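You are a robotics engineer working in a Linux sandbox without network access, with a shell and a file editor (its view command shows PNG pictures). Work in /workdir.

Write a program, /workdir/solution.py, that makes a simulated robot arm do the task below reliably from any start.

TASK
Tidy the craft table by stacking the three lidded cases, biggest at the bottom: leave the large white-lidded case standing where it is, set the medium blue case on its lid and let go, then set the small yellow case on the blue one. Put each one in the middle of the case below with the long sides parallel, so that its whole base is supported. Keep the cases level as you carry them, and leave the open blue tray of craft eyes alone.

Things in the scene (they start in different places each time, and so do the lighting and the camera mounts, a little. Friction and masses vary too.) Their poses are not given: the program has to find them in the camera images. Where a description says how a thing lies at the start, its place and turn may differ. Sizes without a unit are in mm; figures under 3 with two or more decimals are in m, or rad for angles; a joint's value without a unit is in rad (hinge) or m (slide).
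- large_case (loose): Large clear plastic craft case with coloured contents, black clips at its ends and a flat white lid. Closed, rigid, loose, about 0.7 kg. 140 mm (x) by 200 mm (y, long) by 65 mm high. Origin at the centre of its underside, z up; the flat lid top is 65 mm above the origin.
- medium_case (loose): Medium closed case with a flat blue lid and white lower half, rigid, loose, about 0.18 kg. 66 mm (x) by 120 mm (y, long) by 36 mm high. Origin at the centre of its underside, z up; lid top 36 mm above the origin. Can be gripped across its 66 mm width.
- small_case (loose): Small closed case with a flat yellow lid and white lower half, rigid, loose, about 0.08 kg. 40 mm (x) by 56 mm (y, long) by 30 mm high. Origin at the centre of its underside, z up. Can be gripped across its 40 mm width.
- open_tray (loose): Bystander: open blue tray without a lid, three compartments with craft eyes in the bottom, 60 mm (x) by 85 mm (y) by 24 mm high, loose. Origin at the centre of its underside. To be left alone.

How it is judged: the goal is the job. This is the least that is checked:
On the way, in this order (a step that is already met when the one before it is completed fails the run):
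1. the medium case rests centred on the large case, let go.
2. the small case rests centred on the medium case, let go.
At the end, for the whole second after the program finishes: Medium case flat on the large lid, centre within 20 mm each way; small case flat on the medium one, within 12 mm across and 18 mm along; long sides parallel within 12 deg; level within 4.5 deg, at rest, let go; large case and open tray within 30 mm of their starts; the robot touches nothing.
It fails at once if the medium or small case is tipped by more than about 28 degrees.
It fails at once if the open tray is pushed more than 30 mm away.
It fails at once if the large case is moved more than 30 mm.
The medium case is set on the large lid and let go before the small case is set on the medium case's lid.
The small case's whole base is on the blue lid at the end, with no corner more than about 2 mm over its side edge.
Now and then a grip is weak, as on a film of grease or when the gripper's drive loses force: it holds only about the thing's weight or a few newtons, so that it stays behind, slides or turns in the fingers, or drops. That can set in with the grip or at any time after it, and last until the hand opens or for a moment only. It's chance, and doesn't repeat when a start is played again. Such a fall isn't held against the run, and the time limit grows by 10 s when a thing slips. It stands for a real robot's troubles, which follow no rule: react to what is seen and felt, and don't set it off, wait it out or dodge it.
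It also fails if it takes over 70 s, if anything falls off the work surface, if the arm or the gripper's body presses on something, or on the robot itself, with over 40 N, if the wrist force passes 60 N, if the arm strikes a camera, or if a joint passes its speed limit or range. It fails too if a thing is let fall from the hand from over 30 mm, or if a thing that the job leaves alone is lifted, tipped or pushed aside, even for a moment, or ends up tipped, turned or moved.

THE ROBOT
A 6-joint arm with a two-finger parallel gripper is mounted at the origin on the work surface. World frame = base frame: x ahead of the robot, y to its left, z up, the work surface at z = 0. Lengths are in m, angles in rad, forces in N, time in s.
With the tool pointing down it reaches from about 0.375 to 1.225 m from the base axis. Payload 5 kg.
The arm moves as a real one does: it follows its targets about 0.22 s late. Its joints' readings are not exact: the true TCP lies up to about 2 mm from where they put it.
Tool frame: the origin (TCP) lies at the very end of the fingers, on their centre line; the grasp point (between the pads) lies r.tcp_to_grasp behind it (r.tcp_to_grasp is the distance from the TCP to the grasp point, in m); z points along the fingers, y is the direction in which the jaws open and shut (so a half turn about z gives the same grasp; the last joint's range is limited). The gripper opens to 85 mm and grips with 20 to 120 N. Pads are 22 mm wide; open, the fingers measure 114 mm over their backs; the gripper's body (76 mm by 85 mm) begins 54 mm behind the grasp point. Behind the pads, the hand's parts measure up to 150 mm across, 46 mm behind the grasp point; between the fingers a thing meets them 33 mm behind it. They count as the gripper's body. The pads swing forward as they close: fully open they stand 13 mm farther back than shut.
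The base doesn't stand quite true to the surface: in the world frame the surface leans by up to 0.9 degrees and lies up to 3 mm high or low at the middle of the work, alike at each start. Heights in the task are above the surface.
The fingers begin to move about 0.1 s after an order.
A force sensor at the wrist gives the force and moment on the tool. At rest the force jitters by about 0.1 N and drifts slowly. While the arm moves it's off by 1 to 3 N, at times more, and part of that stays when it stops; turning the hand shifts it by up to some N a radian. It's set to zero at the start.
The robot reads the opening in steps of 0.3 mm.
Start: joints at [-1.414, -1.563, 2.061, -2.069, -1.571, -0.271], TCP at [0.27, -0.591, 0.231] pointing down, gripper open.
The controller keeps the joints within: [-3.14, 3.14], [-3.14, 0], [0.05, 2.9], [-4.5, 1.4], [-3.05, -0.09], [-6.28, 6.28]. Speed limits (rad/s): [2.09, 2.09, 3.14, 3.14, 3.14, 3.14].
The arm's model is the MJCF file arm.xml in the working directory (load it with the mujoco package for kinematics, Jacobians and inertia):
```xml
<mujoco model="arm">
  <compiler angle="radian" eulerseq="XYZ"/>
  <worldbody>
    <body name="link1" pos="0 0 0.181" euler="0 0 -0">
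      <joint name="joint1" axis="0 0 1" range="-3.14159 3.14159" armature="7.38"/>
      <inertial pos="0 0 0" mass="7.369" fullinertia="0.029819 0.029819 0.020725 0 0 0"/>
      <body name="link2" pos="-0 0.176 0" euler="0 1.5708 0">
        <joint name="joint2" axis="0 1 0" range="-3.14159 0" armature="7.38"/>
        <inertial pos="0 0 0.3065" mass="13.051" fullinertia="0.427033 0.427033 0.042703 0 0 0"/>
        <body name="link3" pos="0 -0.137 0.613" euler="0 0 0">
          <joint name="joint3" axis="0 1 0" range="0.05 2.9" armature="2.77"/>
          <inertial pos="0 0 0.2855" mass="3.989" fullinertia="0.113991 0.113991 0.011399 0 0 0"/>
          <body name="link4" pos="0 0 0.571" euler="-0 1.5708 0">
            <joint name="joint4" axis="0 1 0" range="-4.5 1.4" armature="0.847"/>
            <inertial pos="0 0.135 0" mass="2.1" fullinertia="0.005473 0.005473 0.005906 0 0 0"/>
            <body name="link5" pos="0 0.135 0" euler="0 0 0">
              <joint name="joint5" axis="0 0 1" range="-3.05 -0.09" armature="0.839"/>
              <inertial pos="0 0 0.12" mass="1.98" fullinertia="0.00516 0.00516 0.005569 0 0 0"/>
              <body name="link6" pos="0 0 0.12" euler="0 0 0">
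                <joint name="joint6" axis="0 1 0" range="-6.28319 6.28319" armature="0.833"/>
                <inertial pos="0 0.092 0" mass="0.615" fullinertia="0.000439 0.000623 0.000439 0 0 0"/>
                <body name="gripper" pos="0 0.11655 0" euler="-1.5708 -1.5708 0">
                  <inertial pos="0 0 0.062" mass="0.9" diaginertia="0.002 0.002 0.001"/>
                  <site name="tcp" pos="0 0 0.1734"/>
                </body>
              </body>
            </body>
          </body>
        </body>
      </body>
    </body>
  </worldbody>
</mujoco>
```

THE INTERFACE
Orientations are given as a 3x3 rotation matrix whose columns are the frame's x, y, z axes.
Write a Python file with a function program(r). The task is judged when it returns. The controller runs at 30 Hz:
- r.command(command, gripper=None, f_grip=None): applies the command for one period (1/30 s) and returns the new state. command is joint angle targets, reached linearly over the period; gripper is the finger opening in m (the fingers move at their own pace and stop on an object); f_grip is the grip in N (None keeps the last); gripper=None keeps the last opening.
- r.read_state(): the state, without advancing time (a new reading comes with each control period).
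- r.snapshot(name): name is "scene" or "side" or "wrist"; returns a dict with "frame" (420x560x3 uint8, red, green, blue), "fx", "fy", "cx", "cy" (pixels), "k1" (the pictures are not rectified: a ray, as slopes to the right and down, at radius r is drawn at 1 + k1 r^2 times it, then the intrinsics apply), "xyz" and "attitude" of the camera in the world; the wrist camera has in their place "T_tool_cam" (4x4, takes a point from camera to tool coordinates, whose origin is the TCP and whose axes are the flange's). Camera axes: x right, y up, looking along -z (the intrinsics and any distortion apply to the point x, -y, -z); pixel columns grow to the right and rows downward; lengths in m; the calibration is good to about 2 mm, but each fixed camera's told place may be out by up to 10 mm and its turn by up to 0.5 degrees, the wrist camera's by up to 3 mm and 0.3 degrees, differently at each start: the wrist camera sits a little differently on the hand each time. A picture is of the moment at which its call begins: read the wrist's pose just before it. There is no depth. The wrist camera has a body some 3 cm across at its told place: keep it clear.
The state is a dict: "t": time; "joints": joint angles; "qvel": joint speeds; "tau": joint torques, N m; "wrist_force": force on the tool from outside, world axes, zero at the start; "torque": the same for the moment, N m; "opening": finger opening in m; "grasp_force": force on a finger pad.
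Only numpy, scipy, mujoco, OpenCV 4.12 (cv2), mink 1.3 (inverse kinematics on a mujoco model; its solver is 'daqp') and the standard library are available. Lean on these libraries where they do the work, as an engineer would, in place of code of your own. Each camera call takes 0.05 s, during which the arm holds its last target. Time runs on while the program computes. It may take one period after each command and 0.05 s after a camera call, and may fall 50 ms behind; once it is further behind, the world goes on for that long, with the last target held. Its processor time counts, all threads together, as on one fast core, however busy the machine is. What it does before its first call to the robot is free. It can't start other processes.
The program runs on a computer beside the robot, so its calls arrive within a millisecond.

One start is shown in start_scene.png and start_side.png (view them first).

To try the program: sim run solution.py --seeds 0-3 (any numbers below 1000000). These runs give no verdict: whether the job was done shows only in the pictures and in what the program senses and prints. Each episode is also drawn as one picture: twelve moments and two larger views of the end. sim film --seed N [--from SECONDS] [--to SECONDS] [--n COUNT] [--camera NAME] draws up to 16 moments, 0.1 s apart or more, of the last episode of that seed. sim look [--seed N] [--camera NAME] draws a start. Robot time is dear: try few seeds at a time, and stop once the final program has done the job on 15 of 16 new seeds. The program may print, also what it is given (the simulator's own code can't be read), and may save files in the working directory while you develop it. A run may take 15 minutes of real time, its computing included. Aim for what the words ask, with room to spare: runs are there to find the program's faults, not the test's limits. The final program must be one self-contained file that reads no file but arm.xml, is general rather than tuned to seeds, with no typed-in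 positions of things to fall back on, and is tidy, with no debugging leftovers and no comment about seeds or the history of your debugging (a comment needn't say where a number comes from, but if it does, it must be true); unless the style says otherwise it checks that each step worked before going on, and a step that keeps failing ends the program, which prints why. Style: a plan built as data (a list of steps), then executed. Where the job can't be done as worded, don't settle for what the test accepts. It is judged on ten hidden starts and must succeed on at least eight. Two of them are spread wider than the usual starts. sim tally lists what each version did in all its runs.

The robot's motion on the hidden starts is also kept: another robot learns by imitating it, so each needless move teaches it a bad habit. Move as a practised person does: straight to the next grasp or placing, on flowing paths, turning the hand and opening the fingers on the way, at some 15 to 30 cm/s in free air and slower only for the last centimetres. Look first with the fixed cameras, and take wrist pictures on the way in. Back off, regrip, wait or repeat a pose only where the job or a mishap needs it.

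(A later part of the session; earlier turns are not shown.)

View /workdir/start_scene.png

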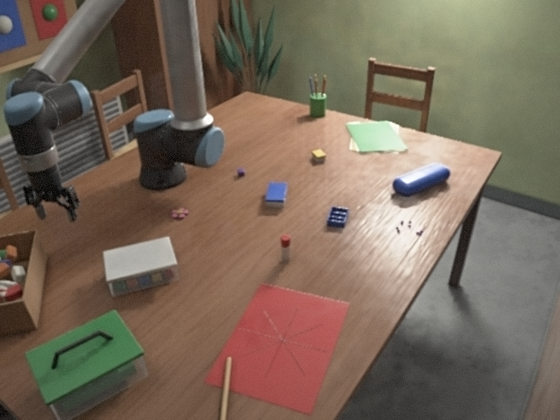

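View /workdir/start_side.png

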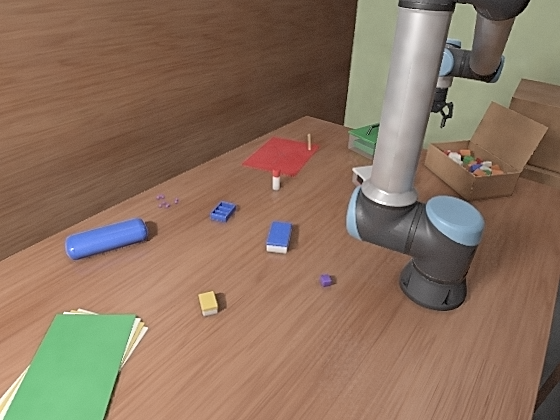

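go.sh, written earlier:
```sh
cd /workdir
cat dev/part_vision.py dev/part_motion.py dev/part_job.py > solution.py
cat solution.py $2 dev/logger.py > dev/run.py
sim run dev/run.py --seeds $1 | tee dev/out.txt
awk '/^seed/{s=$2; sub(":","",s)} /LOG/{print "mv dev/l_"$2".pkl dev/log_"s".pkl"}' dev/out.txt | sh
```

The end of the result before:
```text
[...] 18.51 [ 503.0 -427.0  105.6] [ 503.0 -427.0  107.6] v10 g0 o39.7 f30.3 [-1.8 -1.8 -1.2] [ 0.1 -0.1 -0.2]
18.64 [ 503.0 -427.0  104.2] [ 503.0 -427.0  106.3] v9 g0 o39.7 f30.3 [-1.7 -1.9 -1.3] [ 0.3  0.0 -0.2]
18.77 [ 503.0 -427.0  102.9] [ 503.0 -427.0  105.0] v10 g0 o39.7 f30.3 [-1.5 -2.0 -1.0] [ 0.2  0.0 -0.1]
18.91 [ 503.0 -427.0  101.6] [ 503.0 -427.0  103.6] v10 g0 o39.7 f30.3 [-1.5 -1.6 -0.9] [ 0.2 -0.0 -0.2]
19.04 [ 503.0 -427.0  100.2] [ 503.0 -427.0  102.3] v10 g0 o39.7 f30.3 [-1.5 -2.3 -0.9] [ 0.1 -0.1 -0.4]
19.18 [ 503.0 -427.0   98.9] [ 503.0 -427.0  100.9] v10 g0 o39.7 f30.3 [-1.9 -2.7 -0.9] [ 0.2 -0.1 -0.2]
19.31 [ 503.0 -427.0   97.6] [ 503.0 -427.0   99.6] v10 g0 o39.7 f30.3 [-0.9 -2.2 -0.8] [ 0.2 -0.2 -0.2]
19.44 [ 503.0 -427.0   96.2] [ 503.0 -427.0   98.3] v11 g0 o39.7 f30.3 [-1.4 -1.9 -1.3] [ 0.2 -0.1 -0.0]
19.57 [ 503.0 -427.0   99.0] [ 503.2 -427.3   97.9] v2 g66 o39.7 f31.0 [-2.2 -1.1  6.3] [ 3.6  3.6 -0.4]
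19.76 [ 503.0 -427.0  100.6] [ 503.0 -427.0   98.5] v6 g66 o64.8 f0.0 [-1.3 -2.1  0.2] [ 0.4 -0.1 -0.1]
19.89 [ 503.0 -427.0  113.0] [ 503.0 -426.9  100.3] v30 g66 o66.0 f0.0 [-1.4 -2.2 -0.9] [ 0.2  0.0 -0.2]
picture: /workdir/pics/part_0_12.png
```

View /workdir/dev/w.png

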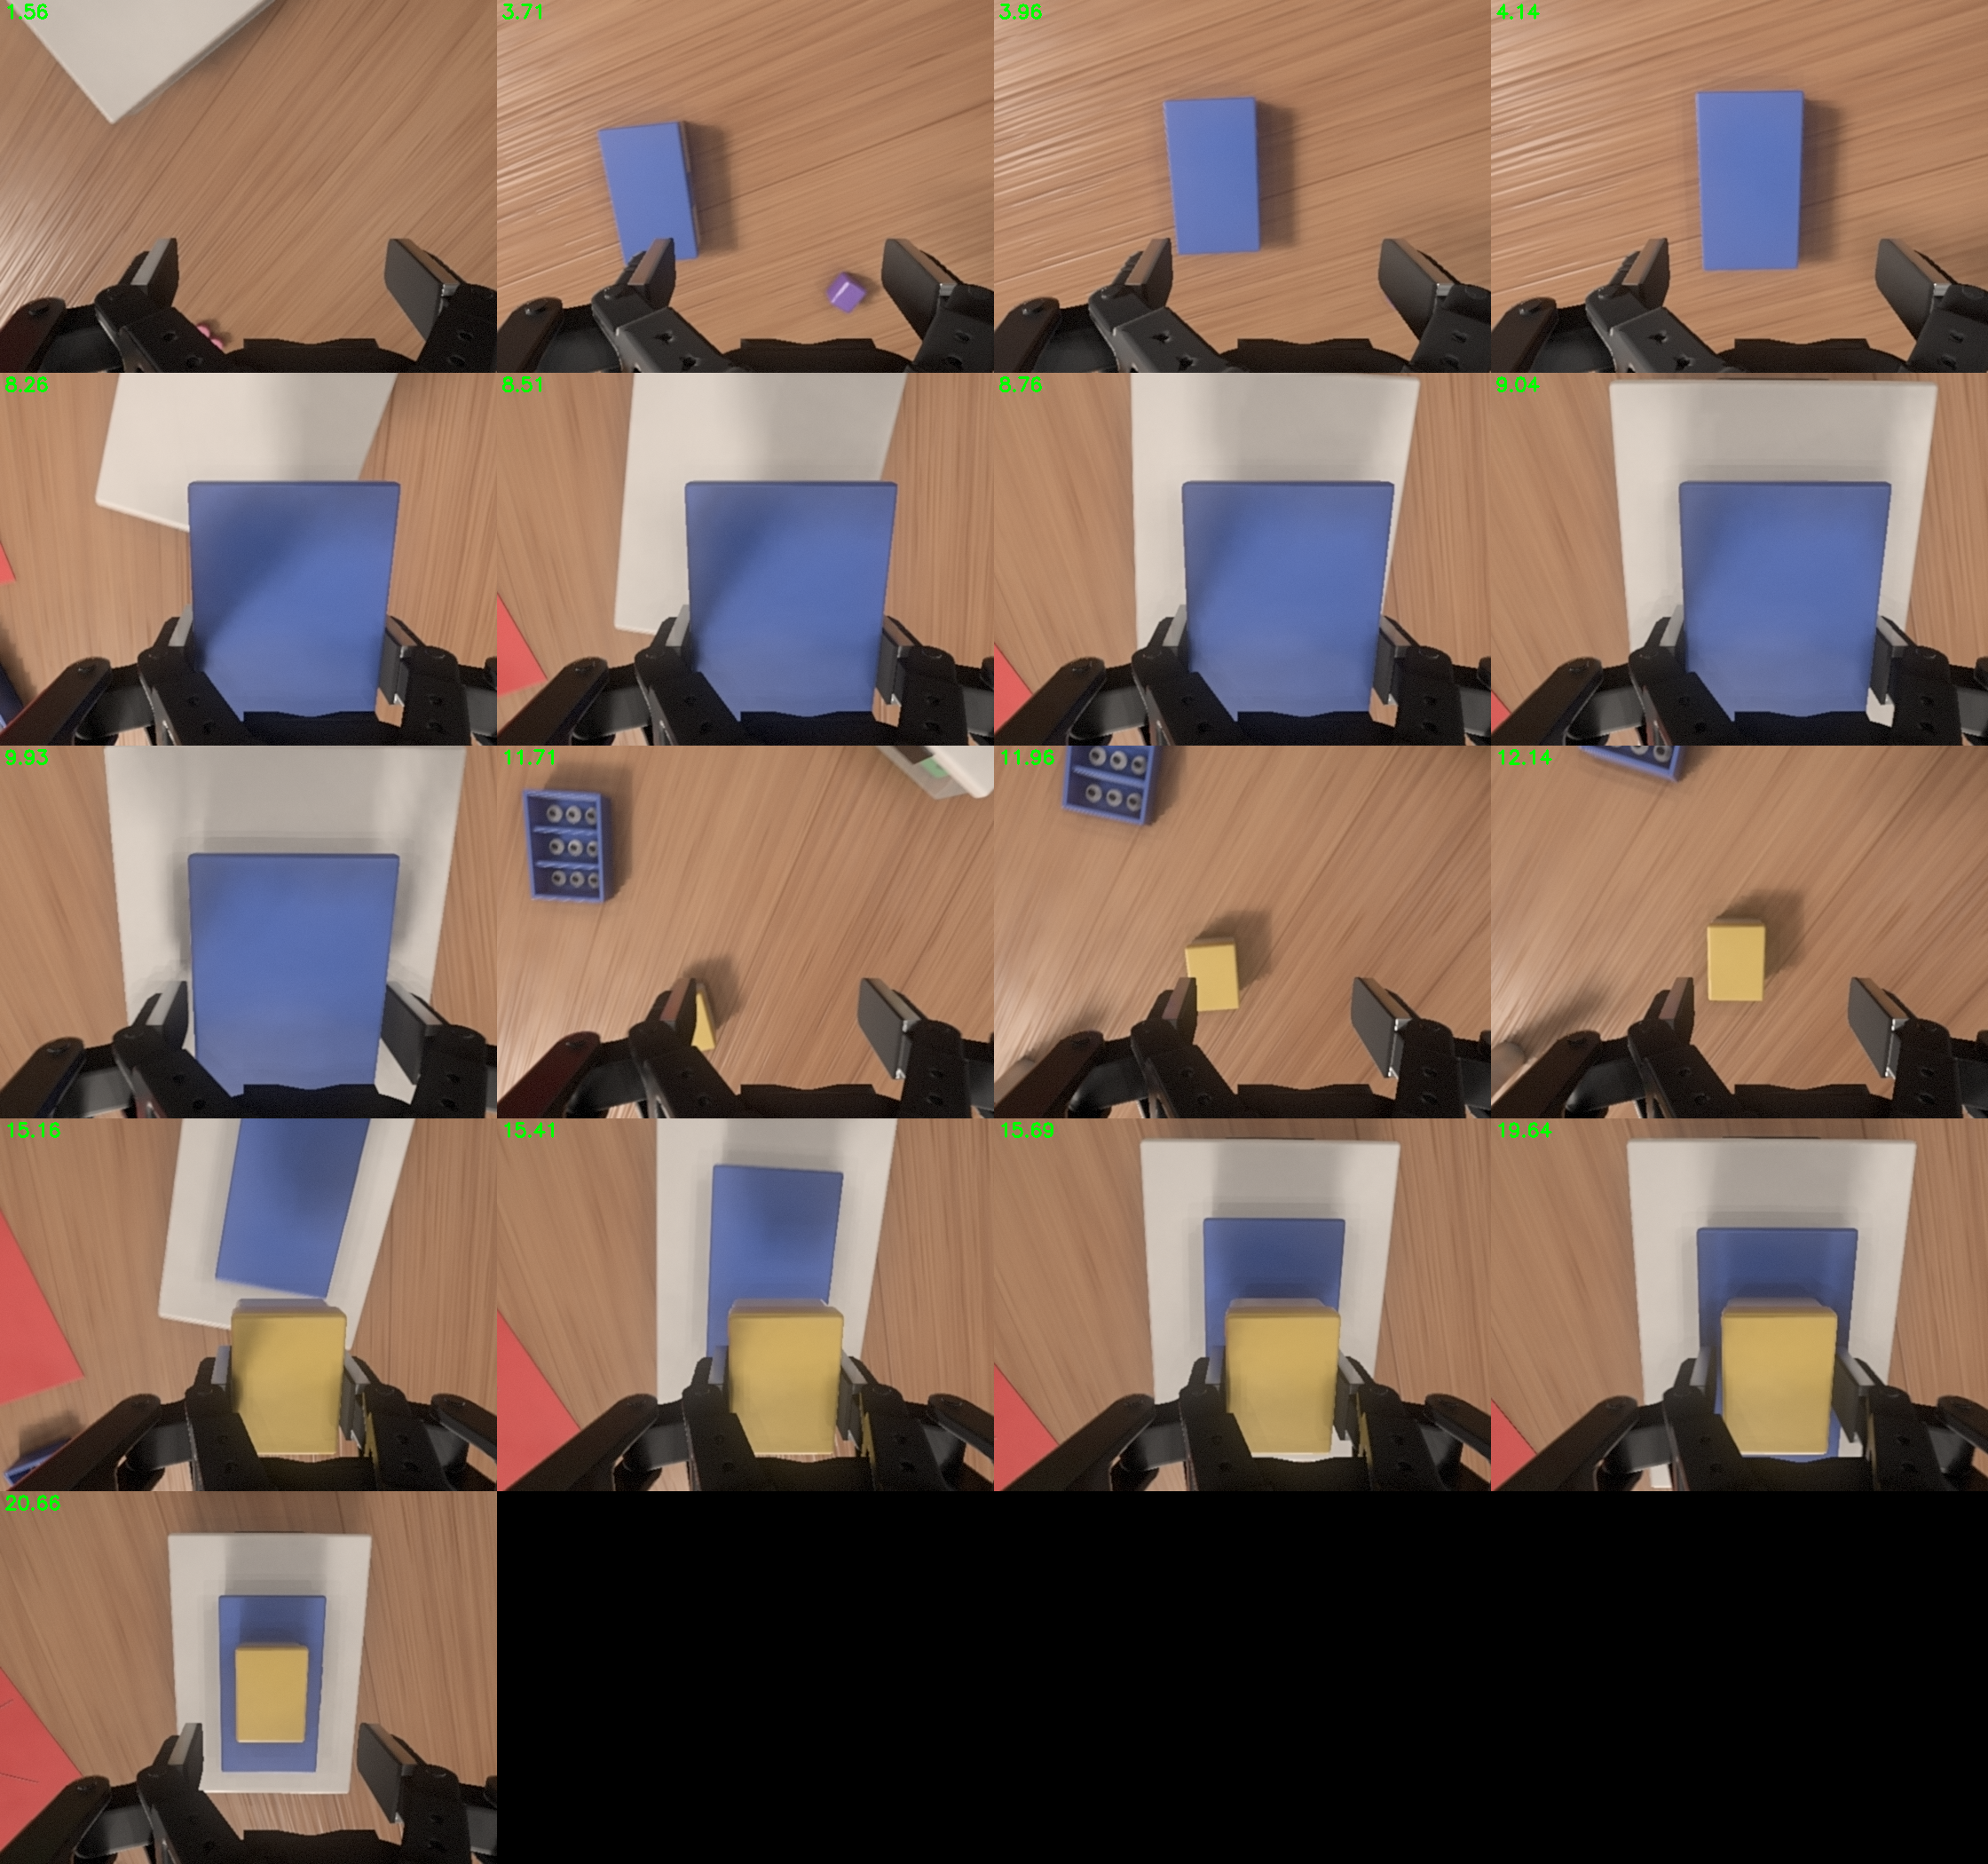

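```bash
cd /workdir; cat > dev/t5.py <<'E'
import sys,glob; sys.path[:0]=['.','dev']
from solution import *
from show import *
np.set_printoptions(precision=2,suppress=True,linewidth=200)
K=np.array([1e3,1e3,1e3,57.3])
hsv=lambda p:cv2.cvtColor((p.reshape(-1,3).mean(0)/255).astype('f4')[None,None],cv2.COLOR_RGB2HSV)[0,0]
for f in sorted(glob.glob('dev/log_*.pkl')):
    L=pickle.load(open(f,'rb'));im=L['shots'][-1][2]['frame']
    o=[]
    for n,s,x in L['shots'][-5:-1]:
        M=fk(s['joints']);v=View(x,M,s['opening']);hand=np.r_[M[:3,3],np.arctan2(M[1,0],M[0,0])]
        r=fit_lid(v,SMALL,hand+.022*UP,v.usable_in_hand,may_tilt=True);o.append(r and (np.round(relative(r.pose,hand)*K,1)[:3].tolist(),round(float(r.tilt),2)))
    if len(sys.argv)>1: print(f[8:-4],'Y',hsv(im[200:230,290:320]),'W',hsv(im[65:85,230:260])[1:],hsv(im[65:85,350:380])[1:],'B',hsv(im[130:150,280:320]),'T',hsv(im[50:200,470:540])[:2])
    print('   ',o)
E
python3 dev/t5.py 1
```

```text
0 Y [48.28  0.48  0.83] W [0.08 0.77] [0.08 0.82] B [224.63   0.49   0.67] T [23.22  0.41]
    [([-1.1, -1.7, 26.4], 0.06), ([-1.1, -1.7, 26.3], 0.06), ([-1.2, -1.7, 26.4], 0.06), ([-1.0, -0.9, 27.0], 0.06)]
1 Y [50.66  0.45  0.78] W [0.08 0.78] [0.09 0.79] B [223.57   0.46   0.7 ] T [22.63  0.44]
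    [([0.9, 1.6, 22.5], 0.01), ([0.9, 1.4, 22.5], 0.0), ([0.9, 1.4, 22.7], 0.04), ([1.3, 1.3, 22.1], 0.02)]
10 Y [54.07  0.47  0.85] W [0.07 0.86] [0.07 0.85] B [221.86   0.52   0.71] T [23.87  0.39]
    [([-0.9, 1.1, 22.8], 0.04), ([-0.7, 1.2, 23.1], 0.05), ([-0.9, 1.2, 22.8], 0.06), ([-1.1, 1.6, 23.1], 0.06)]
11 Y [52.09  0.48  0.8 ] W [0.09 0.79] [0.09 0.79] B [223.76   0.54   0.72] T [24.55  0.47]
    [([-2.3, -1.2, 16.1], 0.03), ([-3.4, -1.2, 15.4], 0.06), ([-3.3, -1.2, 15.6], 0.08), ([-3.5, -1.6, 15.2], 0.06)]
12 Y [49.84  0.48  0.8 ] W [0.09 0.65] [0.07 0.81] B [223.92   0.53   0.63] T [23.75  0.43]
    [([-1.2, -0.7, 22.7], 0.03), ([-1.9, -0.7, 22.6], 0.05), ([-2.2, -0.7, 22.1], 0.07), ([-2.0, -0.1, 22.8], 0.07)]
13 Y [45.75  0.48  0.82] W [0.07 0.84] [0.07 0.84] B [222.53   0.51   0.7 ] T [23.12  0.33]
    [([-3.2, -2.5, 20.8], 0.06), ([-2.6, -2.1, 22.5], 0.06), ([-2.6, -2.2, 21.8], 0.08), ([-2.8, -1.8, 21.8], 0.07)]
14 Y [43.55  0.47  0.76] W [0.07 0.77] [0.07 0.75] B [224.1    0.46   0.64] T [24.62  0.45]
    [None, None, ([-2.6, -1.0, 22.5], 0.0), ([-2.0, -1.4, 22.0], 0.04)]
15 Y [50.86  0.46  0.75] W [0.06 0.77] [0.07 0.75] B [224.86   0.51   0.66] T [24.07  0.44]
    [([-1.5, 2.2, 21.8], 0.01), ([-1.6, 2.2, 21.6], 0.01), ([-1.6, 2.2, 21.6], 0.01), ([-1.3, 1.9, 21.6], 0.03)]
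2 Y [43.18  0.5   0.86] W [0.1  0.76] [0.1  0.85] B [225.83   0.5    0.64] T [24.41  0.41]
    [([-0.1, -1.1, 22.9], 0.02), ([-1.8, -1.3, 21.4], 0.05), ([-1.8, -1.2, 21.2], 0.06), ([-1.9, -0.7, 22.1], 0.05)]
3 Y [41.62  0.51  0.82] W [0.09 0.83] [0.09 0.8 ] B [224.27   0.5    0.64] T [25.3   0.43]
    [([0.2, -0.3, 23.4], 0.02), ([-1.4, -0.6, 22.4], 0.05), ([-1.7, -0.6, 21.8], 0.06), ([-1.3, -0.8, 22.4], 0.06)]
4 Y [43.87  0.48  0.87] W [0.08 0.88] [0.09 0.64] B [224.37   0.44   0.61] T [24.1   0.43]
    [([0.5, -0.3, 21.7], 0.05), ([-2.1, -0.5, 20.6], 0.09), ([-2.0, -0.5, 20.7], 0.08), ([-1.4, -0.4, 21.0], 0.11)]
5 Y [44.17  0.5   0.77] W [0.07 0.77] [0.08 0.61] B [223.95   0.54   0.44] T [25.47  0.41]
    [([-1.5, -1.5, 21.0], 0.11), ([-1.6, -1.5, 20.9], 0.12), ([-1.3, -1.2, 21.6], 0.12), ([-0.4, -0.8, 22.2], 0.12)]
6 Y [46.66  0.48  0.84] W [0.09 0.69] [0.08 0.85] B [225.45   0.45   0.48] T [25.89  0.48]
    [([-0.7, -1.7, 20.8], 0.05), ([-0.5, -1.6, 21.1], 0.04), ([-0.6, -1.6, 21.0], 0.04), ([-0.2, -1.6, 21.9], 0.05)]
7 Y [46.31  0.48  0.83] W [0.07 0.85] [0.08 0.66] B [224.95   0.52   0.6 ] T [23.44  0.42]
    [([-1.4, 0.3, 20.4], 0.04), ([-1.3, 0.4, 20.3], 0.03), ([-1.4, 0.4, 20.3], 0.05), ([-0.9, 0.2, 20.6], 0.05)]
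8 Y [49.47  0.47  0.84] W [0.11 0.72] [0.1  0.78] B [225.17   0.5    0.39] T [24.31  0.43]
    [([0.3, 0.4, 24.5], 0.03), ([0.2, 0.3, 24.2], 0.04), ([0.1, 0.4, 23.9], 0.04), ([0.3, 0.4, 25.2], 0.04)]
9 Y [40.32  0.51  0.77] W [0.1  0.76] [0.11 0.7 ] B [228.96   0.37   0.45] T [24.31  0.44]
    [([-1.8, -3.1, 22.4], 0.03), ([-1.8, -3.2, 22.4], 0.01), None, ([2.0, -1.5, 26.8], 0.02)]
```

```bash
cd /workdir; PYTHONPATH=dev python3 - <<'E'
from ed import Ed
v=Ed('vision')
v.rep("ramp(abs(hue - 55), 19, 12) * ramp(saturation, 0.06, 0.16)","ramp(abs(hue - 50), 20, 13) * ramp(saturation, 0.06, 0.2)")
v.rep("ramp(saturation, 0.17, 0.08)","ramp(saturation, 0.22, 0.11)")
j=Ed('job')
j.span("    def steer_to_lid","    def measure_below",'''    def steer_to_lid(self, move, case, onto, margins):
        """Measure the held case and the lid below in one picture, and cut their margins."""
        view, hand = self.arm.wrist_view(move)
        held = fit_lid(view, case, compose(hand, self.in_hand), view.usable_in_hand, may_tilt=True)
        if held:
            self.in_hand[:3] = relative(held.pose, hand)[:3]
            margins[case] = max(CREEP_HEIGHT, case.length / 2 * np.sin(held.tilt))
        slow = len(move.looks) < 2
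        if (slow or onto not in self.sighted) and self.measure_below(view, onto, case, compose(hand, self.in_hand)):
            margins[onto] = 0.0
        move.retarget(self.place_pose(case, onto, move.goal[3]) + sum(margins.values()) * UP, settled_at=0.008)

''')
j.rep("self.steer_to_lid(move, case, onto)","self.steer_to_lid(move, case, onto, margins)")
j.rep("goal + 0.004 * UP","goal + CREEP_HEIGHT * UP")
j.rep("        while not (move.remaining < 0.03","        # The slow part of the descent starts higher for a case whose height has not been measured.\n        margins = {case: 0.02, onto: 0.0 if onto in self.sighted else 0.008}\n        while not (move.remaining < 0.03")
j.rep("CONTACT_FORCE = ","CREEP_HEIGHT = 0.004       # a case is lowered slowly from this far above a lid\nCONTACT_FORCE = ")
E
cat dev/part_vision.py dev/part_motion.py dev/part_job.py > solution.py
python3 dev/t5.py | grep -c None;python3 dev/t5.py | tail -1
cat > dev/t1.py <<'E'
import pickle,sys; sys.path.insert(0,'.')
from solution import *
np.set_printoptions(precision=3,suppress=True,linewidth=200)
for i in range(16):
    d=pickle.load(open(f'dev/s_{i}.pkl','rb')); V=[View(d[n]) for n in('scene','side')];s=''
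    for c in (LARGE,MEDIUM,SMALL):
        p=locate(V,c,[(c.height,lambda p:True)],(.55,0),.75)
        C=[lid_candidates(v,c,np.r_[.55,0,c.height],.75) for v in V]
        near=lambda b:np.linalg.norm((b-p)[:2])<.06
        s+=f" | {p[:2]} "+' '.join(f"{max([a for a,b in K if near(b)]+[0]):.2f}/{max([a for a,b in K if not near(b)]+[0]):.2f}" for K in C)
    print(i,s)
E
python3 dev/t1.py
```

```text
2
    [([0.1, -2.0, 25.5], 0.04), ([-0.1, -2.0, 25.2], 0.04), None, ([0.7, -1.6, 26.7], 0.03)]
0  | [ 0.496 -0.319] 0.87/0.32 0.52/0.19 | [0.504 0.46 ] 0.83/0.07 0.86/0.40 | [0.453 0.023] 0.68/0.33 0.78/0.32
1  | [0.55  0.336] 0.84/0.16 0.92/0.36 | [ 0.484 -0.453] 0.90/0.20 0.82/0.16 | [0.565 0.03 ] 0.63/0.38 0.81/0.23
2  | [0.459 0.042] 0.87/0.19 0.84/0.25 | [0.518 0.435] 0.83/0.16 0.86/0.27 | [ 0.553 -0.276] 0.78/0.32 0.41/0.40
3  | [0.521 0.294] 0.89/0.20 0.84/0.17 | [ 0.574 -0.298] 0.83/0.16 0.86/0.25 | [0.523 0.014] 0.61/0.33 0.69/0.29
4  | [ 0.509 -0.024] 0.92/0.26 0.74/0.19 | [0.525 0.316] 0.79/0.12 0.87/0.27 | [ 0.559 -0.242] 0.81/0.28 0.75/0.18
5  | [ 0.44  -0.361] 0.86/0.16 0.30/0.06 | [ 0.472 -0.066] 0.86/0.21 0.86/0.24 | [0.542 0.217] 0.39/0.30 0.80/0.29
6  | [ 0.578 -0.239] 0.54/0.29 0.79/0.20 | [ 0.585 -0.04 ] 0.00/0.17 0.83/0.18 | [0.484 0.395] 0.31/0.29 0.85/0.26
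7  | [ 0.515 -0.224] 0.91/0.24 0.79/0.19 | [0.374 0.298] 0.82/0.09 0.88/0.25 | [ 0.553 -0.06 ] 0.73/0.23 0.72/0.26
8  | [0.588 0.071] 0.91/0.31 0.71/0.24 | [ 0.502 -0.246] 0.81/0.12 0.81/0.44 | [0.436 0.269] 0.50/0.24 0.83/0.27
9  | [ 0.496 -0.42 ] 0.90/0.17 0.44/0.21 | [0.432 0.336] 0.85/0.17 0.86/0.21 | [ 0.578 -0.033] 0.81/0.27 0.78/0.24
10  | [ 0.518 -0.192] 0.90/0.33 0.67/0.23 | [0.398 0.259] 0.75/0.07 0.66/0.29 | [0.518 0.022] 0.71/0.36 0.69/0.31
11  | [0.437 0.091] 0.90/0.20 0.88/0.15 | [ 0.465 -0.219] 0.86/0.18 0.86/0.35 | [0.344 0.27 ] 0.42/0.31 0.80/0.29
12  | [ 0.508 -0.391] 0.87/0.16 0.36/0.18 | [0.394 0.321] 0.81/0.21 0.88/0.23 | [0.569 0.077] 0.67/0.33 0.81/0.20
13  | [ 0.571 -0.302] 0.92/0.18 0.79/0.23 | [0.397 0.243] 0.82/0.17 0.88/0.20 | [ 0.52  -0.068] 0.78/0.34 0.81/0.27
14  | [0.425 0.258] 0.85/0.21 0.90/0.26 | [ 0.4   -0.233] 0.87/0.16 0.54/0.20 | [0.598 0.039] 0.68/0.30 0.78/0.23
15  | [0.613 0.097] 0.87/0.21 0.87/0.21 | [ 0.419 -0.402] 0.89/0.28 0.48/0.19 | [0.478 0.285] 0.30/0.43 0.85/0.24
```

```bash
cd /workdir; PYTHONPATH=dev python3 - <<'E'
from ed import Ed
v=Ed('vision')
v.span("    if np.sum(match > 0.5) < 20:","    evidence =",'''    strength = colour_strength(rgb, case.colour)
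    strongest = np.sort(strength[match > 0.5])[-int(0.7 * case.length * case.width / cell ** 2):]
    if len(strongest) < 20:
        return 0.0, np.r_[centre, 0.0]
    match *= ramp(strength / max(np.median(strongest), 1.0), 0.25, 0.65)
''')
v.span("    fall = -gaussian","    rows, peak",'''    strength = colour_strength(rgb, case.colour)
    level = gaussian_filter1d(strength, 1.5, axis=1)
    fall = -gaussian_filter1d(strength, 1.5, axis=1, order=1) / step
    inner, outer = np.s_[:, :-2 * guard], np.s_[:, 2 * guard:]
    leaves_lid = (colour_match(rgb, case.colour)[inner] > 0.5) & (level[outer] < 0.6 * level[inner])
    quality = fall[:, guard:-guard] * leaves_lid * seen[inner] * seen[outer]
''')
v.rep("quality.max(1) > 5","quality.max(1) > 3")
E
cat dev/part_vision.py dev/part_motion.py dev/part_job.py > solution.py
python3 dev/t5.py; python3 dev/t1.py; python3 dev/t4.py | grep -vE '^(4|5) (8.[4-9]|9)'
```

```text
    [([-1.1, -1.6, 26.4], 0.06), ([-1.1, -1.7, 26.5], 0.06), ([-1.3, -1.7, 26.2], 0.06), ([-1.0, -0.9, 27.0], 0.06)]
    [([0.8, 1.5, 22.3], 0.01), ([0.8, 1.6, 22.2], 0.01), ([0.7, 1.5, 22.2], 0.02), ([1.3, 1.3, 22.0], 0.02)]
    [([-1.0, 1.0, 22.7], 0.05), ([-0.9, 1.2, 22.9], 0.05), ([-1.0, 1.1, 22.6], 0.05), ([-1.1, 1.6, 23.1], 0.07)]
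    [([-3.3, -1.3, 15.6], 0.05), ([-3.4, -1.1, 15.4], 0.06), ([-3.4, -1.2, 15.3], 0.07), ([-3.5, -1.6, 15.3], 0.06)]
    [([-2.2, -0.9, 21.9], 0.05), ([-2.3, -0.8, 22.0], 0.06), ([-2.1, -0.8, 22.2], 0.07), ([-1.8, -0.2, 22.8], 0.07)]
    [([-3.3, -2.6, 20.5], 0.06), ([-2.4, -2.1, 22.9], 0.06), ([-2.6, -2.2, 21.8], 0.08), ([-2.8, -1.8, 22.0], 0.07)]
    [([-0.2, -1.1, 22.9], 0.01), ([-2.6, -1.3, 21.5], 0.05), ([-2.5, -1.2, 21.8], 0.06), ([-2.1, -1.4, 21.9], 0.04)]
    [([-1.6, 2.3, 21.7], 0.01), ([-1.7, 2.2, 21.4], 0.01), ([-1.7, 2.2, 21.4], 0.01), ([-1.3, 1.9, 21.5], 0.02)]
    [([-1.2, -1.1, 21.5], 0.05), ([-1.8, -1.4, 21.4], 0.05), ([-1.8, -1.2, 21.4], 0.06), ([-1.8, -0.8, 22.2], 0.06)]
    [([-1.6, -0.5, 22.2], 0.05), ([-1.5, -0.6, 22.5], 0.05), ([-1.7, -0.5, 21.7], 0.05), ([-1.6, -0.9, 21.8], 0.05)]
    [([-2.1, -0.5, 20.6], 0.09), ([-2.2, -0.5, 20.7], 0.09), ([-1.9, -0.4, 21.2], 0.08), ([-1.4, -0.4, 21.0], 0.11)]
    [([-1.8, -1.6, 20.7], 0.12), ([-1.6, -1.5, 21.0], 0.12), ([-1.4, -1.3, 21.4], 0.12), ([-0.7, -0.9, 21.9], 0.12)]
    [([-0.7, -1.7, 20.7], 0.05), ([-0.6, -1.7, 21.0], 0.05), ([-0.6, -1.7, 20.9], 0.04), ([-0.2, -1.6, 21.9], 0.05)]
    [([-1.3, 0.3, 20.4], 0.04), ([-1.3, 0.3, 20.3], 0.03), ([-1.3, 0.4, 20.3], 0.05), ([-0.9, 0.2, 20.6], 0.05)]
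    [([-0.1, 0.3, 24.3], 0.05), ([0.1, 0.4, 24.2], 0.04), ([0.1, 0.4, 23.9], 0.04), ([0.3, 0.4, 25.2], 0.04)]
    [([0.2, -2.0, 25.9], 0.04), ([-0.0, -2.0, 25.6], 0.04), ([0.2, -2.0, 25.9], 0.03), ([0.5, -1.6, 26.5], 0.04)]
0  | [ 0.496 -0.319] 0.87/0.32 0.52/0.15 | [0.504 0.46 ] 0.83/0.07 0.86/0.42 | [0.452 0.023] 0.72/0.37 0.79/0.34
1  | [0.55  0.336] 0.84/0.16 0.92/0.36 | [ 0.484 -0.453] 0.90/0.20 0.83/0.17 | [0.566 0.029] 0.70/0.38 0.81/0.22
2  | [0.459 0.042] 0.87/0.19 0.84/0.25 | [0.518 0.435] 0.84/0.16 0.86/0.27 | [ 0.554 -0.273] 0.79/0.32 0.61/0.39
3  | [0.521 0.294] 0.89/0.20 0.84/0.18 | [ 0.574 -0.298] 0.83/0.16 0.86/0.25 | [0.524 0.013] 0.72/0.33 0.68/0.29
4  | [ 0.509 -0.024] 0.92/0.26 0.74/0.20 | [0.524 0.316] 0.81/0.12 0.87/0.27 | [ 0.559 -0.242] 0.82/0.28 0.76/0.19
5  | [ 0.44  -0.361] 0.86/0.16 0.32/0.11 | [ 0.472 -0.066] 0.87/0.21 0.86/0.27 | [0.541 0.215] 0.61/0.30 0.80/0.29
6  | [ 0.578 -0.239] 0.54/0.29 0.79/0.20 | [ 0.585 -0.04 ] 0.00/0.16 0.83/0.18 | [0.484 0.395] 0.31/0.29 0.85/0.26
7  | [ 0.515 -0.224] 0.91/0.25 0.79/0.19 | [0.374 0.298] 0.83/0.09 0.88/0.26 | [ 0.553 -0.06 ] 0.78/0.25 0.74/0.26
8  | [0.588 0.071] 0.91/0.31 0.71/0.25 | [ 0.502 -0.246] 0.81/0.12 0.81/0.44 | [0.439 0.268] 0.67/0.35 0.83/0.31
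9  | [ 0.496 -0.42 ] 0.90/0.17 0.46/0.20 | [0.432 0.336] 0.86/0.17 0.86/0.21 | [ 0.578 -0.032] 0.81/0.28 0.79/0.24
10  | [ 0.518 -0.192] 0.90/0.33 0.67/0.23 | [0.398 0.259] 0.76/0.07 0.66/0.29 | [0.519 0.022] 0.74/0.39 0.70/0.32
11  | [0.437 0.091] 0.90/0.20 0.89/0.17 | [ 0.465 -0.22 ] 0.86/0.18 0.86/0.35 | [0.343 0.27 ] 0.48/0.32 0.80/0.28
12  | [ 0.508 -0.391] 0.87/0.16 0.36/0.18 | [0.394 0.321] 0.82/0.26 0.88/0.23 | [0.57  0.076] 0.72/0.33 0.81/0.20
13  | [ 0.571 -0.302] 0.92/0.18 0.80/0.23 | [0.397 0.243] 0.83/0.18 0.88/0.20 | [ 0.52  -0.068] 0.79/0.35 0.81/0.27
14  | [0.425 0.258] 0.85/0.21 0.90/0.26 | [ 0.4   -0.233] 0.88/0.17 0.57/0.21 | [0.597 0.04 ] 0.74/0.30 0.79/0.23
15  | [0.613 0.097] 0.87/0.21 0.87/0.21 | [ 0.42  -0.402] 0.89/0.28 0.54/0.19 | [0.479 0.286] 0.57/0.49 0.85/0.24
0 8.95 True 0 [] partial worse by 19 [ 0.  -0.2  0.9 -0.6]
1 6.1583 True 0 [] partial worse by 2 [ 0.  -4.1  1.  -0.8]
1 6.375 True 7 [0.6 0.1 0.1 0.1] partial worse by 10 [-1.2 -1.7 -0.2 -0.4]
1 6.625 True 20 [0.2 0.1 0.1 0. ] partial worse by 0 []
1 7.575 True 0 [] partial worse by 19 [ 0.  -0.1 -0.2 -0.1]
2 3.1667 False 20 [1.2 3.3 0.6 0.1] partial worse by 0 []
2 7.45 True 0 [] partial worse by 20 [ 0.1  0.2  0.8 -0.2]
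2 7.7 True 0 [] partial worse by 14 [ 0.  -1.3  1.2 -0.5]
2 7.9833 True 20 [0.5 0.3 0.8 0.1] partial worse by 0 []
2 9.1 True 0 [] partial worse by 20 [ 0.1 -0.4  0.4  0.1]
3 5.8833 True 20 [0.6 5.3 6.2 0.1] partial worse by 0 []
3 6.1333 True 20 [0.7 3.4 6.3 0. ] partial worse by 0 []
3 6.4167 True 20 [0.1 0.5 0.2 0. ] partial worse by 0 []
3 7.4333 True 0 [] partial worse by 20 [ 0.1 -0.4 -0.1  0.2]
4 2.925 False 20 [0.1 1.5 0.2 0.3] partial worse by 0 []
4 7.0083 True 0 [] partial worse by 20 [ 0.  -0.1 -0.2 -1. ]
4 7.2583 True 20 [0.7 0.1 0.1 0.2] partial worse by 0 []
4 8.275 True 0 [] partial worse by 19 [ 0.1 -0.9 -0.1 -0.5]
5 1.6833 False 20 [1.5 1.5 0.5 0.3] partial worse by 0 []
5 2.3 False 5 [1.4 3.5 5.8 0.2] partial worse by 0 []
5 5.3167 True 0 [] partial worse by 20 [ 0.1 -1.1 -0.2 -0.3]
5 5.5333 True 0 [] partial worse by 20 [ 0.1 -0.6 -0.  -0.3]
5 5.8167 True 20 [0.1 0.1 0.1 0.1] partial worse by 0 []
5 6.7667 True 0 [] partial worse by 20 [ 0.1 -0.  -0.   0.2]
6 2.4833 False 20 [0.7 0.  0.5 0.2] partial worse by 0 []
6 2.7333 False 20 [1.2 0.5 0.7 0.4] partial worse by 0 []
6 5.95 True 0 [] partial worse by 20 [ 0.1 -1.1 -0.1 -0.3]
6 6.2333 True 20 [0.  0.7 0.5 0.3] partial worse by 0 []
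6 7.1167 True 20 [1.3 0.7 0.4 0.2] partial worse by 0 []
11 4.8917 True 17 [1.6 6.9 6.5 1.2] partial worse by 0 []
11 5.1083 True 20 [1.3 2.8 6.2 0.4] partial worse by 0 []
11 5.325 True 20 [0.2 0.4 1.1 0. ] partial worse by 0 []
11 6.3083 True 0 [] partial worse by 20 [ 0.1 -0.1 -0.5  0.1]
0.006510779839285723 0.019107621999999935
```

```bash
cd /workdir; mk(){ cat > dev/inj.py <<E

_S=dict(n=0,t=None,held=False); _D=$1
def inject(s,g):
    if g>0: _S['held']=False; return g
    if not _S['held'] and s['grasp_force']>15: _S.update(n=_S['n']+1,t=s['t'],held=True,w=s['opening'])
    d=_D.get(_S['n'])
    if _S['held'] and d is not None and d<s['t']-_S['t']<d+.17: return _S['w']+.003
    return g
E
}
mk "{1:1.6,3:0.1,4:1.1}"; sh dev/go.sh 3 dev/inj.py | cut -c1-120; mk "{1:2.15,3:1.75}"; sh dev/go.sh 8 dev/inj.py | cut -c1-120
```

```text
seed 3: ran (10.54 s, 0.16 s of it while the program computed)
  peaks (forces smoothed over 0.04 s; joint_speed as a share of its limit): {'wrist_N': 10.31, 'joint_speed': 0.24}
  printed:
      1.89 blue (array([ 569. , -288.6,   32.4,  152.4]), 0.001, True) None
      2.14 blue (array([ 568.7, -289.4,   33.3,  152.5]), 0.001, True) None
      2.29 blue (array([ 568.3, -289.5,   33.1,  152.5]), 0.001, True) None
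    place failed, recovering: the medium case slipped out of the fingers
    find failed, recovering: the medium case is not to be seen with its lid up
    find failed, recovering: the medium case is not to be seen with its lid up
    find failed, recovering: the medium case is not to be seen with its lid up
    Stopped: find failed 4 times: the medium case is not to be seen with its lid up
    LOG 75a42376
seed 3 drawn, picture: /workdir/pics/film_36_3.png
1 run
seed 8: ran (13.82 s, 0.15 s of it while the program computed)
  peaks (forces smoothed over 0.04 s; joint_speed as a share of its limit): {'wrist_N': 25.79, 'joint_speed': 0.32}
  printed:
      1.78 blue None None
      2.03 blue (array([ 494.6, -229.2,   31.3,  111.1]), 0.001, True) None
      2.22 blue (array([ 494.8, -230. ,   32.2,  110.8]), 0.001, True) None
      5.03 white (array([576.8,  84. ,  64.7, 103.8]), 0.0, True) [ 1.5  0.6 33.7 -0. ]
      5.32 white (array([576.4,  83.8,  65.3, 103.8]), 0.003, True) [ 1.5  0.6 33.6 -0. ]
    5.70 contact-expected mm [ 0.9 -0.8  5.2] Grip(span=0.066, turn=0.0, shift=0.0, slack=0.026)
      5.90 blue (array([577.9,  81.9, 101.7, -75. ]), 0.003, True) [ 1.5  0.6 33.6 -0. ]
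      7.15 yellow (array([431.9, 293.3,  27.1,  76.7]), 0.0, True) [ 1.5  0.6 33.6 -0. ]
      7.40 yellow (array([433.9, 290.8,  27.8,  76.6]), 0.0, True) [ 1.5  0.6 33.6 -0. ]
      7.58 yellow (array([435.1, 288.4,  30.3,  76.5]), 0.001, True) [ 1.5  0.6 33.6 -0. ]
      10.35 blue (array([578.6,  81.8, 100.1, -75.2]), 0.001, True) [ 0.1  0.4 24.2 -0. ]
      10.60 blue (array([578.1,  82. , 100.3, -75. ]), 0.0, True) [ 0.1  0.4 24.3 -0. ]
    11.32 contact-expected mm [ 0.1 -0.   0.2] Grip(span=0.04, turn=0.0, shift=0.0, slack=0.026)
      11.48 yellow (array([578.9,  81.2, 130.9, -75. ]), 0.003, True) [ 0.1  0.4 24.3 -0. ]
      11.48 blue (array([577.7,  82.2, 100.5, -74.9]), 0.001, True) [ 0.1  0.4 24.3 -0. ]
      12.47 blue (array([577.9,  82.6, 102.1, -75. ]), 0.002, True) [ 0.1  0.4 24.3 -0. ]
      12.47 white (array([576.4,  84.2,  66.8, 103.7]), 0.008, True) [ 0.1  0.4 24.3 -0. ]
      12.47 yellow (array([579. ,  81. , 130. , -75.1]), 0.001, True) [ 0.1  0.4 24.3 -0. ]
      12.47 blue (array([577.9,  82.6, 102. , -75. ]), 0.002, True) [ 0.1  0.4 24.3 -0. ]
    FINAL [-1.9 -1.1 35.2  1.3] [ 1.8  0.6 27.9 -0.1]
    The three cases are stacked.
    LOG 8f0aa346
seed 8 drawn, picture: /workdir/pics/film_37_8.png
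1 run
```

View /workdir/pics/film_36_3.png

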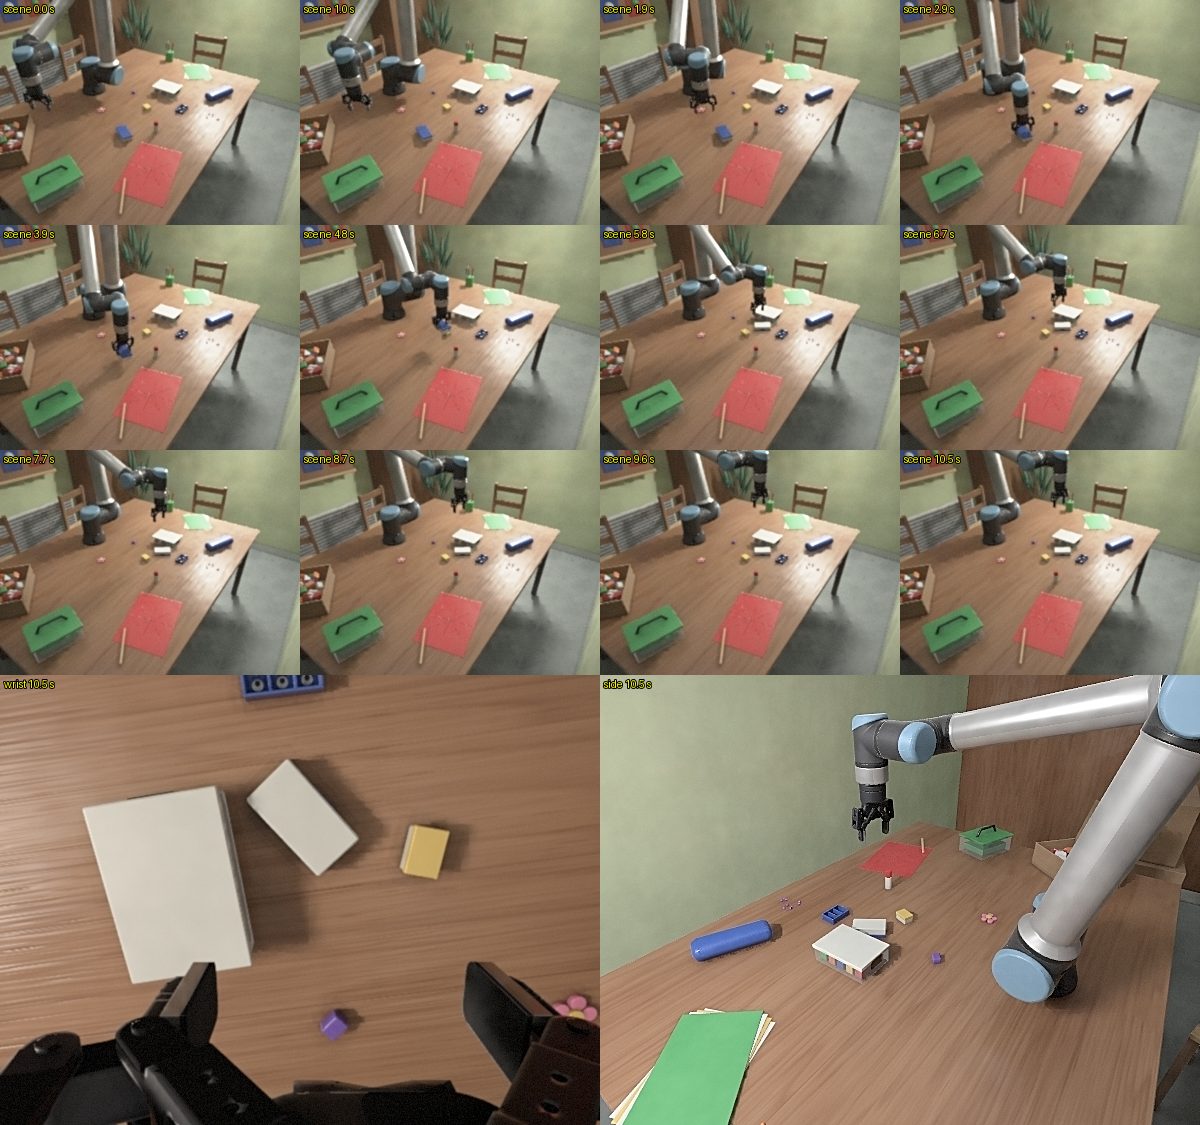

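```bash
cd /workdir; mk(){ sed -i "s/_D={.*}/_D=$1/" dev/inj.py; }
mk "{1:0.85,3:0.1,4:0.8}"; sh dev/go.sh 3 dev/inj.py | cut -c1-110; mk "{1:1.65,3:1.35}"; sh dev/go.sh 8 dev/inj.py | cut -c1-110
```

```text
seed 3: ran (18.68 s, 0.15 s of it while the program computed)
  peaks (forces smoothed over 0.04 s; joint_speed as a share of its limit): {'wrist_N': 11.41, 'joint_speed': 
  printed:
      1.88 blue (array([ 569. , -288.6,   32.4,  152.4]), 0.001, True) None
      2.13 blue (array([ 568.7, -289.4,   33.4,  152.5]), 0.001, True) None
      2.28 blue (array([ 568.3, -289.5,   33.2,  152.5]), 0.001, True) None
    place failed, recovering: the medium case slipped out of the fingers
      5.03 blue (array([ 579.1, -145.1,   34.4,  141.2]), 0.002, True) [-0.1  0.1 32.6 -0. ]
      5.18 blue (array([ 579.1, -145.1,   34.3,  141.2]), 0.002, True) [-0.1  0.1 32.6 -0. ]
      5.60 blue (array([ 578.9, -145. ,   34.5,  141.2]), 0.002, True) [-0.1  0.1 32.6 -0. ]
      5.78 blue (array([ 578.9, -144.8,   35. ,  141.2]), 0.001, True) [-0.1  0.1 32.6 -0. ]
      8.92 white (array([516.8, 303.6,  64.9,   1.6]), 0.0, True) [-0.3 -0.6 31.7 -0. ]
      9.17 white (array([517.3, 301.2,  64.8,   1.4]), 0.0, True) [-0.3 -0.5 31.8 -0. ]
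      9.45 white (array([517. , 298.8,  69.6,   1.4]), 0.001, True) [-0.3 -0.5 31.7 -0. ]
    10.40 contact-expected mm [-0.1  0.   0. ] Grip(span=0.066, turn=0.0, shift=0.0, slack=0.026)
      10.60 blue (array([517.1, 298.5, 105.1,   1.5]), 0.0, True) [-0.3 -0.5 31.7 -0. ]
      10.60 white (array([515.8, 298.6,  69.6,   1.5]), 0.002, True) [-0.3 -0.5 31.7 -0. ]
      11.95 yellow (array([519.2,  23. ,  32.6, 162.2]), 0.0, True) [-0.3 -0.5 31.7 -0. ]
      12.20 yellow (array([518.4,  22.5,  31.3, 162.2]), 0.0, True) [-0.3 -0.5 31.7 -0. ]
      12.35 yellow (array([517.4,  22.3,  29.5, 162.2]), 0.0, True) [-0.3 -0.5 31.7 -0. ]
      15.22 blue (array([517. , 299.5, 104.2,   1. ]), 0.001, True) [-1.6 -0.6  0.3 -0. ]
      15.47 blue (array([517.2, 299.2, 104.9,   1.1]), 0.001, True) [-1.6 -0.5  0.2 -0. ]
    16.32 contact-expected mm [ 0.  -0.  -1.2] Grip(span=0.04, turn=0.0, shift=0.0, slack=0.026)
      16.48 yellow (array([518.1, 299.1, 134. ,   1.1]), 0.002, True) [-1.6 -0.5  0.2 -0. ]
      16.48 blue (array([517.1, 299.1, 105. ,   1.2]), 0.001, True) [-1.6 -0.5  0.2 -0. ]
      17.33 blue (array([517. , 299.3, 104.7,   1.4]), 0.002, True) [-1.6 -0.5  0.2 -0. ]
      17.33 white (array([516.9, 299.2,  69.8,   1.4]), 0.002, True) [-1.6 -0.5  0.2 -0. ]
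      17.33 yellow (array([519. , 299.5, 134.7,   0.9]), 0.001, True) [-1.6 -0.5  0.2 -0. ]
      17.33 blue (array([517. , 299.2, 104.7,   1.3]), 0.001, True) [-1.6 -0.5  0.2 -0. ]
    FINAL [ 0.1 -0.  34.9 -0.1] [ 2.   0.2 30.  -0.4]
    The three cases are stacked.
    LOG 75a42376
seed 3 drawn, picture: /workdir/pics/film_38_3.png
1 run
seed 8: stopped at 13.96 s: the force at the wrist passed 60 N (13.96 s, 0.2 s of it while the program compute
  peaks (forces smoothed over 0.04 s; joint_speed as a share of its limit): {'wrist_N': 66.34, 'joint_speed': 
  printed:
      1.78 blue None None
      2.03 blue (array([ 494.6, -229.2,   31.3,  111.1]), 0.001, True) None
      2.22 blue (array([ 494.8, -230. ,   32.2,  110.8]), 0.001, True) None
      5.03 white (array([576.8,  84.1,  64.7, 103.7]), 0.0, True) [ 1.3  0.4 31.8 -0. ]
    5.25 contact-expected mm [  4.4 -10.9  23.7] Grip(span=0.066, turn=0.0, shift=0.0, slack=0.026)
    place failed, recovering: the medium case is not seen lying flat on the large case
      5.60 blue (array([583.8,  71.6, 101.3, 104.4]), 0.003, True) [ 1.3  0.4 31.8 -0. ]
      5.73 blue (array([583.8,  71.6, 101.4, 104.4]), 0.003, True) [ 1.3  0.4 31.8 -0. ]
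      5.98 blue (array([583.8,  71.7, 101.6, 104.4]), 0.002, True) [ 1.3  0.4 31.8 -0. ]
      6.37 blue (array([583.8,  71.8, 101.8, 104.4]), 0.004, True) [ 1.3  0.4 31.8 -0. ]
      8.20 white (array([576.4,  83.8,  65.2, 103.8]), 0.003, True) [ 0.5  0.6 32.6 -0. ]
      8.45 white (array([576.4,  83.8,  65.4, 103.9]), 0.003, True) [ 0.5  0.5 32.4 -0. ]
    9.13 contact-expected mm [-0.   0.   0.4] Grip(span=0.066, turn=0.0, shift=0.0, slack=0.026)
      9.33 blue (array([576.8,  83.9, 101.7, -76.1]), 0.003, True) [ 0.5  0.5 32.4 -0. ]
      10.62 yellow (array([432.2, 292.9,  27.5,  76.1]), 0.0, True) [ 0.5  0.5 32.4 -0. ]
      10.87 yellow (array([434.1, 290.5,  28.1,  76.6]), 0.0, True) [ 0.5  0.5 32.4 -0. ]
      11.02 yellow (array([435.1, 288.3,  30.5,  76.6]), 0.0, True) [ 0.5  0.5 32.4 -0. ]
      13.78 blue (array([577.5,  83.5, 100.3, -76.4]), 0.001, True) [-0.3  0.3 24.3 -0. ]
    LOG 8f0aa346
seed 8 drawn, picture: /workdir/pics/film_39_8.png
1 run
```

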